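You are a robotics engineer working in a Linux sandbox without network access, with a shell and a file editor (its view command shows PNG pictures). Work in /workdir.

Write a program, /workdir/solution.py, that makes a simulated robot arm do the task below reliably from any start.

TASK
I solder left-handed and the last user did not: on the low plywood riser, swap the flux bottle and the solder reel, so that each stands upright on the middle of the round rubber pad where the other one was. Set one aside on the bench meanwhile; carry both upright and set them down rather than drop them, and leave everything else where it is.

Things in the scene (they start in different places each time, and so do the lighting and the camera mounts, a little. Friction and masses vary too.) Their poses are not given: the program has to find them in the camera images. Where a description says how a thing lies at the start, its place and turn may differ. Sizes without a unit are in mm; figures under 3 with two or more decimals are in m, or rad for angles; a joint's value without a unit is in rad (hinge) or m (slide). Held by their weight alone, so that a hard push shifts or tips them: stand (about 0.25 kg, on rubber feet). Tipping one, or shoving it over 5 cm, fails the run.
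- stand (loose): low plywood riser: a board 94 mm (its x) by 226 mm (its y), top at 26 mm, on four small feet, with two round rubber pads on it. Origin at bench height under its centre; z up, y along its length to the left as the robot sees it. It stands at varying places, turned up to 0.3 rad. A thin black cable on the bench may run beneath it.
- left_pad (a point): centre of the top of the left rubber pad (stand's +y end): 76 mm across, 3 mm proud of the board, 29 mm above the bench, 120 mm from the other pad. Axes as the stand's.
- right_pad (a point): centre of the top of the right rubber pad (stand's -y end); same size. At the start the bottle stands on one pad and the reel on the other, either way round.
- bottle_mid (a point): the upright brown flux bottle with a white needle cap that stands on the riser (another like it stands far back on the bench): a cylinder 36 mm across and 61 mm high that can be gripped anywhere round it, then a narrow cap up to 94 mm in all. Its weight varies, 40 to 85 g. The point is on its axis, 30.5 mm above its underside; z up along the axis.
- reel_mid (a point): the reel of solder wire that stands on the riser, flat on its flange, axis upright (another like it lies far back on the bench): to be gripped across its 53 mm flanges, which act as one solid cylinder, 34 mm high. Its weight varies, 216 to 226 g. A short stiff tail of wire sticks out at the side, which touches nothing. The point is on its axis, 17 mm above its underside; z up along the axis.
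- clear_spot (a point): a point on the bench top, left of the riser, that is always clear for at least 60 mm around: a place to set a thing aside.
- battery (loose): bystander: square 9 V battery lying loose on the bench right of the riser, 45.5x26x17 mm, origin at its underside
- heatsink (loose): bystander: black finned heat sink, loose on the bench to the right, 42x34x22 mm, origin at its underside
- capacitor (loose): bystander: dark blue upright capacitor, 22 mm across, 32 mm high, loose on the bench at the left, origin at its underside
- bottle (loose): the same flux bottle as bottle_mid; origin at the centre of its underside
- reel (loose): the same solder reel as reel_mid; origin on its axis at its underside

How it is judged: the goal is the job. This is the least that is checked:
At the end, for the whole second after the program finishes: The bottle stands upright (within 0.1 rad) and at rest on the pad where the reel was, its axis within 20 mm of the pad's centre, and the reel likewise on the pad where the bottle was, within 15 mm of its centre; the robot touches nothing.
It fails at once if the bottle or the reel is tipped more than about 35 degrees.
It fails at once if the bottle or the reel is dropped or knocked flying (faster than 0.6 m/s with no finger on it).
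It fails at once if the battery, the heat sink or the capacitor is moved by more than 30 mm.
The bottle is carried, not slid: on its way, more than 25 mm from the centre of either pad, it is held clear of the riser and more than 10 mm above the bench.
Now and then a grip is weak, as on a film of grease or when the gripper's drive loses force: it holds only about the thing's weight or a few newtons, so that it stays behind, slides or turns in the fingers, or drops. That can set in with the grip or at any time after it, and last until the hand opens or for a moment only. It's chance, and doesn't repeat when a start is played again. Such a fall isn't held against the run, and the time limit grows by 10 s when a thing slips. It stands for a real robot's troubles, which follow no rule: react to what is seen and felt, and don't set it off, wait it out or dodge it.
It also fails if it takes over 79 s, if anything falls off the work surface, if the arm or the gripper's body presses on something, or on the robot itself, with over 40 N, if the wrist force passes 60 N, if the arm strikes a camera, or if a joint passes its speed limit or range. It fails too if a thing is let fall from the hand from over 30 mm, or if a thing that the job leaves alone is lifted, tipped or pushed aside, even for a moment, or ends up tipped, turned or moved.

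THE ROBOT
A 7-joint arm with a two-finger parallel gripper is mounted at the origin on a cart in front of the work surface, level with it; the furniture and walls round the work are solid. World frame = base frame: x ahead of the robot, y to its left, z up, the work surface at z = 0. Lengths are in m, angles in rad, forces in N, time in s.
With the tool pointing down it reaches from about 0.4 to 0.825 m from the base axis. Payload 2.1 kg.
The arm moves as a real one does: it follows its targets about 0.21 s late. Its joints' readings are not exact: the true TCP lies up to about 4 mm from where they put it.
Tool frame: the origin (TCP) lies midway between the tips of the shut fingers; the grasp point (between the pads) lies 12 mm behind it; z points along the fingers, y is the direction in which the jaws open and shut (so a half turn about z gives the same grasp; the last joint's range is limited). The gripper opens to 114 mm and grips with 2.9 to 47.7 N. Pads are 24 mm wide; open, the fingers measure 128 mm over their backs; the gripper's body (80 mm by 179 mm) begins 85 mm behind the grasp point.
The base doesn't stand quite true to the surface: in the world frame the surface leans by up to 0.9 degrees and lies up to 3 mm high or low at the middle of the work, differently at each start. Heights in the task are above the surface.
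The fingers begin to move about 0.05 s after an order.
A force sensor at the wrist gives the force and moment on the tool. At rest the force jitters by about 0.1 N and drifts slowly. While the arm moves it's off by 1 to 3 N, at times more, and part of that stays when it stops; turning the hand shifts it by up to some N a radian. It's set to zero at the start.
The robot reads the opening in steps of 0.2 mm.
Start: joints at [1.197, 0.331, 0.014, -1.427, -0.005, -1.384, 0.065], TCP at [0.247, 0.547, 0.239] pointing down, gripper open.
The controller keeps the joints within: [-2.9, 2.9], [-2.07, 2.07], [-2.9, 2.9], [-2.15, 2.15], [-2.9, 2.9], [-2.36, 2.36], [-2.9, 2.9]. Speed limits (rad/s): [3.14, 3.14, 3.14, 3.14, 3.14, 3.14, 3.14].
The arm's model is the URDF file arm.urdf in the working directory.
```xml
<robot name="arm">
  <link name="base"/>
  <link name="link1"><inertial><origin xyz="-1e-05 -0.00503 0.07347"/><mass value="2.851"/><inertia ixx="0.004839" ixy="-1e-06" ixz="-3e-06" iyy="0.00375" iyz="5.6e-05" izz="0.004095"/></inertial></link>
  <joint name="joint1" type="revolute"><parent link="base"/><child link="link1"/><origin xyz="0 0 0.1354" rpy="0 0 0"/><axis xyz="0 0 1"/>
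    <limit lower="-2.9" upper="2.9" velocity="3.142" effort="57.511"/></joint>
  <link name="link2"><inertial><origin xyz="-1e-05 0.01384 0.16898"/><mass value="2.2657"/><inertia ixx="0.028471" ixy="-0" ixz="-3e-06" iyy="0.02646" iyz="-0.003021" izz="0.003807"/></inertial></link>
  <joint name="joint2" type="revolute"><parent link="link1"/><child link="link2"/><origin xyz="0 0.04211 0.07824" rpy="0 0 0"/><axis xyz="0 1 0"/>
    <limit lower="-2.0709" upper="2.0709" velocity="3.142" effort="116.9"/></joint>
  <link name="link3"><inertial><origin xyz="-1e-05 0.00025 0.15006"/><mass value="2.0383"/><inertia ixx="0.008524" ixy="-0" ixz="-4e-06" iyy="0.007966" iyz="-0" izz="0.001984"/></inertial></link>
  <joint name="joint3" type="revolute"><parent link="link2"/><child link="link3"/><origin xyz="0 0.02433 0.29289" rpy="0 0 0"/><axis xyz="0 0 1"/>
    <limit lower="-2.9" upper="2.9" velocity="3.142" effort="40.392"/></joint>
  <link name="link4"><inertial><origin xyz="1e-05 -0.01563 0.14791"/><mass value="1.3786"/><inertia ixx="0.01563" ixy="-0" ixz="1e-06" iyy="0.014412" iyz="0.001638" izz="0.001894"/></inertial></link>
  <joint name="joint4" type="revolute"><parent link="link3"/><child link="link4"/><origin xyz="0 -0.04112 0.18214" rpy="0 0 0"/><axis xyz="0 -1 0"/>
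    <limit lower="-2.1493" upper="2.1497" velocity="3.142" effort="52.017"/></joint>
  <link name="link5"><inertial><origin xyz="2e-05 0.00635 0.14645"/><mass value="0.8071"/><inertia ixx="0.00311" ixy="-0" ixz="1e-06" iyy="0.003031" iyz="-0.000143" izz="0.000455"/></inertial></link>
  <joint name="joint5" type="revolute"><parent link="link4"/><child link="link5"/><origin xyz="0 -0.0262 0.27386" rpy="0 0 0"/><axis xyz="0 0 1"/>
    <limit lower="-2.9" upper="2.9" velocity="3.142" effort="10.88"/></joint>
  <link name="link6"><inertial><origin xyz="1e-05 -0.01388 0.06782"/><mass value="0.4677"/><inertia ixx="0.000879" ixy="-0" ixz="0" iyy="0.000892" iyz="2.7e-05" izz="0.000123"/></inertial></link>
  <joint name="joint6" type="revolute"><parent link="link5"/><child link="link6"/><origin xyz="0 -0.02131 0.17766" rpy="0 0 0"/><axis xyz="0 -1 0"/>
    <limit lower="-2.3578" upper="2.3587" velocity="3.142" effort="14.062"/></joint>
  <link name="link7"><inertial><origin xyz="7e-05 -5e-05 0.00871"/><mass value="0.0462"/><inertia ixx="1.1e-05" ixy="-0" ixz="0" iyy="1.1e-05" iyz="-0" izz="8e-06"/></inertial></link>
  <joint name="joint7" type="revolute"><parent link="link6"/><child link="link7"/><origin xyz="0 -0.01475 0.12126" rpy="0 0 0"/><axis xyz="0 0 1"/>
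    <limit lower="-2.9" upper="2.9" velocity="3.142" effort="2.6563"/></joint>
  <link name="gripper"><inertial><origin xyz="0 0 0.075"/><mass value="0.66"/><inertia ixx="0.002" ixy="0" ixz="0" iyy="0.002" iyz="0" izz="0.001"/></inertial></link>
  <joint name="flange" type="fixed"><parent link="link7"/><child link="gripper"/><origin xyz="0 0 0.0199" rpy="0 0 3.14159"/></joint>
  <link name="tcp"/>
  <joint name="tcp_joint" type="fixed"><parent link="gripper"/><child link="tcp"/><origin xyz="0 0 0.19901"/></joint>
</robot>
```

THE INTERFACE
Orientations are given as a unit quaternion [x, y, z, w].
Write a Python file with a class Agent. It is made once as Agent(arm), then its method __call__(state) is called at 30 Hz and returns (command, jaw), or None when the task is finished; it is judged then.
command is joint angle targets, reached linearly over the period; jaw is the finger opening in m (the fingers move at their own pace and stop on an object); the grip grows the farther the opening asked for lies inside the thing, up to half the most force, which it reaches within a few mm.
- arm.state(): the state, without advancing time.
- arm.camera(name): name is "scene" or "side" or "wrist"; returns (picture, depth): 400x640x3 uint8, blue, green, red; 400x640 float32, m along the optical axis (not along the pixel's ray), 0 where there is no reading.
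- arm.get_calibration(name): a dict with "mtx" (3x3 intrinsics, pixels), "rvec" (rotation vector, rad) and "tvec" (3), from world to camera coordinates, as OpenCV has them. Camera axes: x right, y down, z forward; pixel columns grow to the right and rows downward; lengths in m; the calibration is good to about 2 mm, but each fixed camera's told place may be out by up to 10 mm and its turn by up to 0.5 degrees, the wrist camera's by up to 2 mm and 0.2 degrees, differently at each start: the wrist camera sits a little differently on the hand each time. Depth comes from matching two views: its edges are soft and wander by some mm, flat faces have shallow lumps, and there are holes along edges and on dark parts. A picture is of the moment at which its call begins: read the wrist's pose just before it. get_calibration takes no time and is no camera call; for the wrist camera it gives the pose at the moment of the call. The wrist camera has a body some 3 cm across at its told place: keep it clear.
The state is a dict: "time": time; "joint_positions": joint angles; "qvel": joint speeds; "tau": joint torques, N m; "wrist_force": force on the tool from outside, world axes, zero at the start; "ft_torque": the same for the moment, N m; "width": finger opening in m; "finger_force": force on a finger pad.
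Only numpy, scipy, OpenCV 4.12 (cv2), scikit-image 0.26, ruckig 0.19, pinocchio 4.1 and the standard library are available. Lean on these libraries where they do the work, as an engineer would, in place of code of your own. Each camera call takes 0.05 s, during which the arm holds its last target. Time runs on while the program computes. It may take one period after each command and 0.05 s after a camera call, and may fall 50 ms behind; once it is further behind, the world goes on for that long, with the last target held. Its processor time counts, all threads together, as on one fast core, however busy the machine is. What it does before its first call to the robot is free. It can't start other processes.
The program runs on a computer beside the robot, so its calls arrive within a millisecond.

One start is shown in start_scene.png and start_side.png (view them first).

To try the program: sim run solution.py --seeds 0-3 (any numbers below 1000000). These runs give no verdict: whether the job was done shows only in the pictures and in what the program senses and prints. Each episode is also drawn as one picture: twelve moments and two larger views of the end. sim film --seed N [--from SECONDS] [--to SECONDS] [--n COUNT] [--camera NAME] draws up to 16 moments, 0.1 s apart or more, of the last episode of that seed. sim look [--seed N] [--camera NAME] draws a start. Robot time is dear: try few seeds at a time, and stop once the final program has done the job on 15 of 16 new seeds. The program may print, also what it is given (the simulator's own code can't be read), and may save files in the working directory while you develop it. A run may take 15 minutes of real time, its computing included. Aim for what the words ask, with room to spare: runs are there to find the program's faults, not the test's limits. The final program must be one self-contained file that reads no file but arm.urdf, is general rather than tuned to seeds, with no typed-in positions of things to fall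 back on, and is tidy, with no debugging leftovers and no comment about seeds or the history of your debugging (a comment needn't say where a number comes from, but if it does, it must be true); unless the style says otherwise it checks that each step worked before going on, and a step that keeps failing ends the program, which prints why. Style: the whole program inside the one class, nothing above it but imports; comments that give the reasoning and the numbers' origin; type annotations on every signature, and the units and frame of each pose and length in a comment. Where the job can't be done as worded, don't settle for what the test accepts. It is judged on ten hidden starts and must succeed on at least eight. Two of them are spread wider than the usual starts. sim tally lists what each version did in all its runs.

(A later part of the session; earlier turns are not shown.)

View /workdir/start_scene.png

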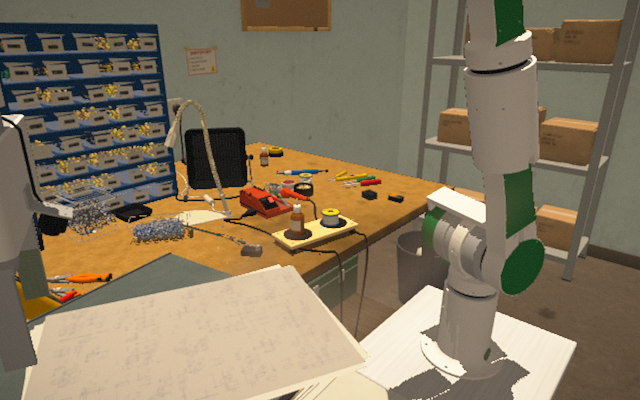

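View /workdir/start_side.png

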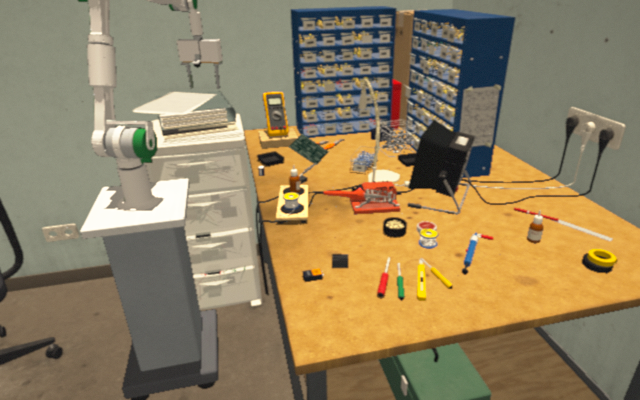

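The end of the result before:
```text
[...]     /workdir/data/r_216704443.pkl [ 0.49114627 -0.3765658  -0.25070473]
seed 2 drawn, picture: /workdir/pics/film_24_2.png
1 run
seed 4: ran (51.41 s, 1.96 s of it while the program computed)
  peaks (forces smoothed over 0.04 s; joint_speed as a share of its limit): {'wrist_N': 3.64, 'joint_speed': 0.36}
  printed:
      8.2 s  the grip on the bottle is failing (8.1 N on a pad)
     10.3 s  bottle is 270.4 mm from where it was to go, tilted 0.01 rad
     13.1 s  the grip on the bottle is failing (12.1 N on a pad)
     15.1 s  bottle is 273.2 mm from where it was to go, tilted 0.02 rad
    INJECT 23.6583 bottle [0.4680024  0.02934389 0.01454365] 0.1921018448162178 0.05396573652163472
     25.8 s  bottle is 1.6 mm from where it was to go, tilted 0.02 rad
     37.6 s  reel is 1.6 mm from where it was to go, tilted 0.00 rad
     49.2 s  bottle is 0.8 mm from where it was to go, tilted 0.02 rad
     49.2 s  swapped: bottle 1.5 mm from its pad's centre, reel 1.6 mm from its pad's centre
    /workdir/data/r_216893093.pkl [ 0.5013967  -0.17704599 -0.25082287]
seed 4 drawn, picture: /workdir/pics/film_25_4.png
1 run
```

```bash
cd /workdir; cat > dev/clr.py <<'E'
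import pickle,glob,numpy as np
for f in sorted(glob.glob('data/r_*'))[-3:]:
    d=pickle.load(open(f,'rb'));S=np.nan_to_num(d['scenery']);cells=np.array([.25,-.8])+.0025*np.stack(np.indices(S.shape),-1)
    out=[];prev=None;seg=[]
    for st,c,m,j in d['log']:
        if j<.045 and st['finger_force']>20: seg.append((st['time'],m,j))
        elif seg:
            r,tip=(.018,.016) if seg[0][2]<.03 else (.0265,.006)
            g=[m[2]-tip-S[np.linalg.norm(cells-m[:2],axis=-1)<r].max() for t,m,_ in seg if min(np.linalg.norm(m[:2]-seg[0][1][:2]),np.linalg.norm(m[:2]-seg[-1][1][:2]))>.005]
            if g: out.append('r%.0f min %.1f max %.1f'%(r*1000,min(g)*1000,max(g)*1000))
            seg=[]
    print(f,out, 'cable',np.percentile(S[80:140,270:300].max(1),50))
E
python dev/clr.py; cat solution.py | sed -n 1,330p; awk 'length>110' solution.py
```

```text
data/r_216512202.pkl ['r18 min 20.6 max 52.0', 'r18 min 14.0 max 51.4', 'r26 min 4.5 max 15.2', 'r18 min 13.4 max 34.3'] cable 0.007531578346850875
data/r_216704443.pkl ['r18 min 15.5 max 54.6', 'r26 min 3.8 max 15.7', 'r26 min 2.4 max 15.9', 'r18 min 13.3 max 34.2'] cable 0.007368636168614981
data/r_216893093.pkl ['r18 min 13.8 max 51.3', 'r26 min 3.2 max 15.9', 'r18 min 14.5 max 40.4'] cable 0.0275
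from collections.abc import Callable, Generator
from dataclasses import dataclass, field
from typing import Any

import cv2
import numpy as np
import pinocchio as pin
import ruckig
from scipy import ndimage, optimize


class Agent:
    """Swaps the flux bottle and the solder reel on the riser.

    The program looks, picks the next transfer from what it sees, does it and looks again, so a
    slip needs no special script: the next look shows where the thing has got to.

    The bottle is the one set aside. Whichever goes aside must pass the other once, and the bottle
    can pass over the reel 5 cm above the riser, where the reel would need 11 cm over the bottle.

    Only the wrist camera's depth is used: the arm's shadow spoils the colours, and an error in the
    joint readings shifts this camera and the fingers alike.

    Units are m, rad, s and N. The "bench frame" is the world frame tilted and raised so that the
    measured bench top is its z = 0. Poses and points are in the bench frame unless a comment says
    otherwise. Methods that take time are generators which yield once per control period.
    """

    Steps = Generator[None, None, Any]

    class Failure(Exception):
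        """A step cannot be done; the message says why."""

    @dataclass(eq=False)
    class Thing:
        """A solid of revolution, and where it was last seen."""

        name: str
        radius: float  # m, where it is gripped
        height: float  # m
        tip_height: float  # m from its underside up to the fingertips when gripped
        carry_speed: float  # m/s
        outline: list[tuple[float, float]]  # (radius, height) in mm, as the depth camera shows it
        base: np.ndarray = field(default_factory=lambda: np.zeros(3))  # m, bench frame, underside
        axis: np.ndarray = field(default_factory=lambda: np.array([0.0, 0.0, 1.0]))  # bench frame
        goal_pad: int = 0  # 0 left, 1 right
        in_last_look: bool = False
        distances: np.ndarray | None = None  # m, signed distance to the outline on a grid

    PERIOD = 1 / 30  # s
    UP = np.array([0.0, 0.0, 1.0])

    # The riser, from the task: m, in its own frame.
    BOARD_HALF = np.array([0.047, 0.113])
    BOARD_TOP = 0.026
    PAD_TOP = 0.029
    PAD_RADIUS = 0.038
    PAD_OFFSET = 0.060

    # The gripper, from the task: m, tool frame.
    FULL_OPENING = 0.114
    FINGER_HALF_WIDTH = 0.012
    FINGER_THICKNESS = 0.012  # 7 mm at the tips, with an allowance for the thicker shanks
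    BODY_HALF = np.array([0.040, 0.090])
    BODY_BEHIND_TIPS = 0.097

    # The height map covers the arm's reach in front of it: m, bench frame.
    MAP_ORIGIN = np.array([0.25, -0.80])
    MAP_SHAPE = (240, 520)
    CELL = 0.0025
    OUTLINE_CELL = 0.0005  # m, grid of the signed distance tables
    OUTLINE_PAD = 0.06  # m that those tables reach beyond the thing

    REACH = (0.42, 0.78)  # m from the base axis, a little inside what the arm can do
    SURVEY_RADIUS = 0.50  # m from the base axis: the camera then sees the bench's near 30 cm
    SURVEY_HEIGHT = 0.33  # m: 10 cm over the papers on which the start pose looks down
    HOVER_HEIGHT = 0.165  # m: the fingertips pass 4 cm above the bottle on its pad
    JAW_MARGIN = 0.030  # m of extra opening: 15 mm a side against some 3 mm of error
    CARRY_CLEARANCE = 0.014  # m: low, so that a thing that slips has not far to fall
    ASIDE_CLEARANCE = 0.060  # m of bare bench that the task promises round one spot
    PLACE_TOLERANCE = 0.007  # m from a pad's centre: under half of what the task allows
    UPRIGHT_TOLERANCE = 0.08  # rad: one edge off the 3 mm pad would tilt the bottle more
    FALLEN = 0.6  # rad: beyond this a thing cannot be gripped from above and set upright
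    SLIP_SHIFT = 0.002  # m of movement in the hand, well above the scatter of the fit
    SLIP_TURN = 0.08  # rad of turn in the hand, likewise
    FIRM_GRIP = 20.0  # N on a pad: a sound grip reads a steady 23.8
    TOUCH_FORCE = 2.0  # N: above the sensor's wander at creeping speed
    BUMP_FORCE = 7.0  # N: above the sensor's error in motion plus the reel's weight
    MAX_TRANSFERS = 8  # three are needed; the rest are for slips and corrections

    # Limits (m/s, m/s^2) along a path.
    FAST = (0.45, 1.2)
    APPROACH = (0.18, 0.7)
    GENTLE = (0.07, 0.4)
    CREEP = (0.010, 0.2)

    def __init__(self, arm: Any) -> None:
        self.arm = arm
        self.model = pin.buildModelFromUrdf("arm.urdf")
        self.data = self.model.createData()
        self.tcp = self.model.getFrameId("tcp")

        # The bottle is gripped about its centre of mass, the reel as deep as the pad allows.
        # The reel goes slowly: should it slide down, it drags the riser along until the arm stops.
        # Both outlines were read off depth pictures, which round edges and thin things a little.
        self.bottle = self.Thing("bottle", 0.018, 0.094, 0.016, 0.12, [
            (0, 0), (16, 0), (16, 48), (14, 53), (8.5, 56), (8.5, 77), (2.5, 77), (1, 94), (0, 94)])
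        self.reel = self.Thing("reel", 0.0265, 0.034, 0.006, 0.07, [
            (0, 0), (25, 0), (25, 2), (21, 6), (21, 26), (25, 31), (25, 34), (8, 34), (6, 30),
            (0, 30)])
        self.things = (self.bottle, self.reel)
        for thing in self.things:
            thing.distances = self._distance_table(thing)

        self.bench = pin.SE3.Identity()  # bench frame in the world frame
        self.riser = np.zeros(3)  # x, y (m) and turn (rad), bench frame
        # Centre (x, y in m, bench frame) of every map cell, and the height there (m, NaN where no
        # bench was seen) of everything but the two things.
        self.cells = self.MAP_ORIGIN + self.CELL * np.stack(np.indices(self.MAP_SHAPE), axis=-1)
        self.scenery = np.full(self.MAP_SHAPE, np.nan)

        self.state: dict[str, Any] = {}
        self.command = np.zeros(7)  # rad
        self.jaw = self.FULL_OPENING  # m
        self.held = (np.zeros(3), np.zeros(3))  # base (m) and axis of the held thing, tool frame
        self.script = self._swap()

    def __call__(self, state: dict[str, Any]) -> tuple[np.ndarray, float] | None:
        self.state = state
        try:
            next(self.script)
        except StopIteration:
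            return None
        except self.Failure as failure:
            self._report(f"giving up: {failure}")
            return None
        return self.command.copy(), self.jaw

    def _report(self, text: str) -> None:
        print(f"{self.state['time']:5.1f} s  {text}")

    # ------------------------------------------------------------------ the job

    def _swap(self) -> Steps:
        self.command = np.array(self.state["joint_positions"], dtype=float)
        yield from self._survey()
        transfers = 0
        while (transfer := self._next_transfer()) is not None:
            transfers += 1
            if transfers > self.MAX_TRANSFERS:
                raise self.Failure(f"not swapped after {self.MAX_TRANSFERS} transfers")
            yield from self._transfer(*transfer)
            # Before calling it done, make sure of a thing that the last look did not show.
            for thing in self.things:
                if self._in_place(thing) and self._in_place(self._other(thing)) and not thing.in_last_look:
                    yield from self._hover(thing.base[:2], 0.0)
                    yield from self._observe(thing)
        self._report("swapped: " + ", ".join(
            f"{t.name} {1000 * self._goal_error(t):.1f} mm from its pad's centre"
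            for t in self.things))

    def _next_transfer(self) -> tuple[Thing, np.ndarray] | None:
        """The thing to move and where to (x, y in m), or None when both stand where they should."""
        to_do = [thing for thing in (self.reel, self.bottle) if not self._in_place(thing)]
        if not to_do:
            return None
        apart = self.bottle.radius + self.reel.radius + 0.012  # m between axes: a finger fits in
        hemmed_in = np.linalg.norm((self.bottle.base - self.reel.base)[:2]) < apart
        for thing in to_do:
            pad = self._pads()[thing.goal_pad]
            pad_free = np.linalg.norm(self._other(thing).base[:2] - pad) > apart
            # After a slip the bottle may stand on the reel or against it; then it must go first.
            if pad_free and not (thing is self.reel and hemmed_in):
                return thing, pad
        return self.bottle, self._aside_spot()

    def _survey(self) -> Steps:
        """Find the riser and tell which thing stands on which pad."""
        # Straight up first: the fingertips start just above a stack of papers.
        start = self._commanded_pose()
        x, y, _ = start.translation
        yield from self._move(pin.SE3(start.rotation, np.array([x, y, self.SURVEY_HEIGHT])),
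                              self.FAST, settle=False)
        # Sweep from straight ahead to the right, then left; neighbouring views overlap by half.
        for bearing in (0.0, -0.5, -1.0, 0.5):  # rad about the base axis
            spot = self.SURVEY_RADIUS * np.array([np.cos(bearing), np.sin(bearing)])
            yield from self._swing(self._down(spot, self.SURVEY_HEIGHT, 0.0))
            self._map_scenery(self._look()[0])
            if self._match_riser():
                break
        else:
            raise self.Failure("no riser within reach")

        # With the camera over its middle all four edges show alike, so their blur cancels.
        camera = self._measured_pose().actInv(self._camera_pose()).translation  # m, tool frame
        # Seven tenths of the camera's forward offset suffice, and spare the elbow's range.
        spot = self.riser[:2] - camera[:2] * [0.7, -1.0]
        spot *= max(1.0, self.REACH[0] / np.linalg.norm(spot))
        yield from self._move(self._down(spot, self.HOVER_HEIGHT + 0.02, 0.0), self.FAST)
        points, eye = self._look()
        self._map_scenery(points)
        if not self._match_riser():
            raise self.Failure("from close by, what was found is not the riser")
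        self._refine_riser(points, eye)

        on_pads = [points[(np.linalg.norm(points[:, :2] - pad, axis=1) < self.PAD_RADIUS)
                          & (points[:, 2] > self.PAD_TOP + 0.008)] for pad in self._pads()]
        if min(len(part) for part in on_pads) < 100:
            raise self.Failure("a pad is empty")
        bottle_pad = int(np.argmax([np.percentile(part[:, 2], 95) for part in on_pads]))
        for thing, pad in ((self.bottle, bottle_pad), (self.reel, 1 - bottle_pad)):
            thing.goal_pad = 1 - pad
            thing.base = np.append(np.median(on_pads[pad][:, :2], axis=0), self.PAD_TOP)
            if not self._track(thing, points):
                raise self.Failure(f"what stands on the pad is not the {thing.name}")
            self.scenery[np.linalg.norm(self.cells - thing.base[:2], axis=-1) < thing.radius + 0.010] = 0.0
        self._draw_riser(self.riser)

    def _transfer(self, thing: Thing, goal: np.ndarray) -> Steps:
        """Carry a thing to goal (x, y in m), or as far as the grip allows, and see where it is."""
        yaw = self._choose_yaw(thing, goal)
        self.jaw = self._opening(thing, yaw)
        yield from self._hover(thing.base[:2], yaw)
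        yield from self._observe(thing)
        if (yield from self._grip(thing, yaw)):
            yield from self._deliver(thing, goal, yaw)
            thing.base = self._held_base()
        yield from self._set_jaw(self._opening(thing, yaw))
        if self.state["width"] < 2 * thing.radius + 0.002:
            raise self.Failure("the gripper does not open")
        yield from self._hover(self._commanded_pose().translation[:2], yaw)
        yield from self._observe(thing)
        self._report(f"{thing.name} is {1000 * np.linalg.norm(thing.base[:2] - goal):.1f} mm from "
                     f"where it was to go, tilted {self._tilt(thing.axis):.2f} rad")

    def _grip(self, thing: Thing, yaw: float) -> Steps:
        """Come down round a thing and close on it. Returns whether it is firmly in the hand."""
        tips = thing.base + thing.tip_height * thing.axis
        height = self._commanded_pose().translation[2]
        yield from self._move(self._down(tips[:2], height, yaw), self.APPROACH, settle=False)
        if not (yield from self._move(self._down(tips[:2], tips[2], yaw), self.APPROACH,
                                      stop=self._force_guard(self.BUMP_FORCE))):
            self._report(f"touched something on the way down to the {thing.name}")
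            return False
        # 10 mm inside the thing gives the full grip.
        yield from self._set_jaw(2 * thing.radius - 0.010)
        tool = self._measured_pose()
        self.held = (tool.actInv(thing.base), tool.rotation.T @ thing.axis)
        if abs(self.state["width"] - 2 * thing.radius) > 0.004 or not self._see_held(thing):
            self._report(f"missed the {thing.name}")
            return False
        if self.state["finger_force"] < self.FIRM_GRIP:
            self._report(f"the grip on the {thing.name} is weak")
            return False
        return True

    def _deliver(self, thing: Thing, goal: np.ndarray, yaw: float) -> Steps:
        """Carry the held thing to goal (x, y in m) and lower it until it stands. If the grip fails,
        it is put down at the nearest safe place instead, to be gripped afresh."""
        terrain = self._terrain(self._other(thing))
        if not (yield from self._carry(thing, goal, terrain)):
            self._report(f"the grip on the {thing.name} is failing "
                         f"({self.state['finger_force']:.1f} N on a pad)")
            yield from self._settle()
            if not self._see_held(thing):
                return
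            goal = self._nearest_footing(thing, terrain)
            # It is not lifted on the way: that would only draw the fingers further off it.
            pose = self._measured_pose()
            shift = np.append(goal - self._held_base()[:2], 0.0)
            if np.linalg.norm(shift) > self.CELL:
                yield from self._move(pin.SE3(pose.rotation, pose.translation + shift), self.GENTLE,
                                      stop=lambda: self._jaws_empty(thing))
        yield from self._lower(thing, goal, yaw, terrain)

    def _carry(self, thing: Thing, goal: np.ndarray, terrain: np.ndarray) -> Steps:
        """Lift the held thing and take it to above goal (x, y in m), keeping just clear of the
        terrain's heights (m). Returns False if the grip fails on the way."""
        pose = self._commanded_pose()
        offset = pose.rotation @ self.held[0]  # m, from the fingertips to the thing's underside
        route = self._route(thing, (pose.translation + offset)[:2], goal)
        # 10 mm round the thing covers the fingers. A further 10 mm along the way covers a joint
        # that sticks as it reverses, which makes the hand climb late.
        below = self._sample(self._highest_within(terrain, thing.radius + 0.010), route)
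        below = ndimage.maximum_filter1d(below, 2 * round(0.010 / self.CELL) + 1)
        # Steps in the terrain become 45 degree ramps, which are then rounded.
        ramps = below - np.linalg.norm(route[:, None] - route, axis=-1)
        heights = ndimage.gaussian_filter1d(ramps.max(axis=1), 2, mode="nearest")
        path = np.column_stack([route, heights + self.CARRY_CLEARANCE]) - offset

        slipped = self._slip_guard(thing)
        limits = (thing.carry_speed, self.GENTLE[1])
        if not (yield from self._move(pin.SE3(pose.rotation, path[0]), limits, stop=slipped)):
            return False
        if (yield from self._follow(path, pose.rotation, limits, slipped)):
            return (yield from self._settle(slipped))
        # About half of the arm's lag is dead time, so it can stop half way to its target.
        self.command = (self.command + self.state["joint_positions"]) / 2
        return False

    def _lower(self, thing: Thing, goal: np.ndarray, yaw: float, terrain: np.ndarray) -> Steps:
        """Lower the held thing upright at goal (x, y in m) until the surface bears it."""
        under = terrain[np.linalg.norm(self.cells - goal, axis=-1) < thing.radius]
        surface = float(np.nanpercentile(under, 90))
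        for _ in range(4):  # once more for each time that it slips on the way down
            if not self._see_held(thing):
                return
            gap = self._held_base()[2] - surface
            if gap < 0.0015:  # it has slid down and stands already
                return
            if gap < 0.007:
                break
            yield from self._move(self._set_down_pose(np.append(goal, surface + 0.004), yaw),
                                  self.GENTLE, stop=self._slip_guard(thing))
            yield from self._settle()
        # A weak grip passes no force on to the wrist: then the thing rides up in the fingers.
        touched, shifted = self._force_guard(self.TOUCH_FORCE), self._shift_guard(thing)
        if (yield from self._move(self._set_down_pose(np.append(goal, surface - 0.012), yaw),
                                  self.CREEP, stop=lambda: touched() or shifted())):
            raise self.Failure(f"found nothing under the {thing.name} to set it on")

    def _set_down_pose(self, base: np.ndarray, yaw: float) -> pin.SE3:
        """Tool pose that has the held thing upright with its underside's centre at base (m)."""
        rotation = self._down(base[:2], 0.0, yaw).rotation
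        axis = rotation @ self.held[1]
        if self._tilt(axis) > self.UPRIGHT_TOLERANCE:  # it sits askew in the fingers
            rotation = pin.Quaternion.FromTwoVectors(axis, self.UP).matrix() @ rotation
        return pin.SE3(rotation, base - rotation @ self.held[0])

    # ------------------------------------------------------------------ planning on the height map
        usable = (along > self.BOARD_HALF[1]) & (reach > self.REACH[0]) & (reach < self.REACH[1]) & (clearance > 0.035)
            if np.isfinite(score.max()) and self._hand_room(self.bottle, np.append(spot, 0.0), 0.0, terrain) > 0.018:
        inside = (points[:, :2] > self.cells[0, 0]).all(axis=1) & (points[:, :2] < self.cells[-1, -1]).all(axis=1)
        crossing = eye[:2] + (points[:, :2] - eye[:2]) * ((eye[2] - self.BOARD_TOP) / (eye[2] - points[:, 2:]))
```

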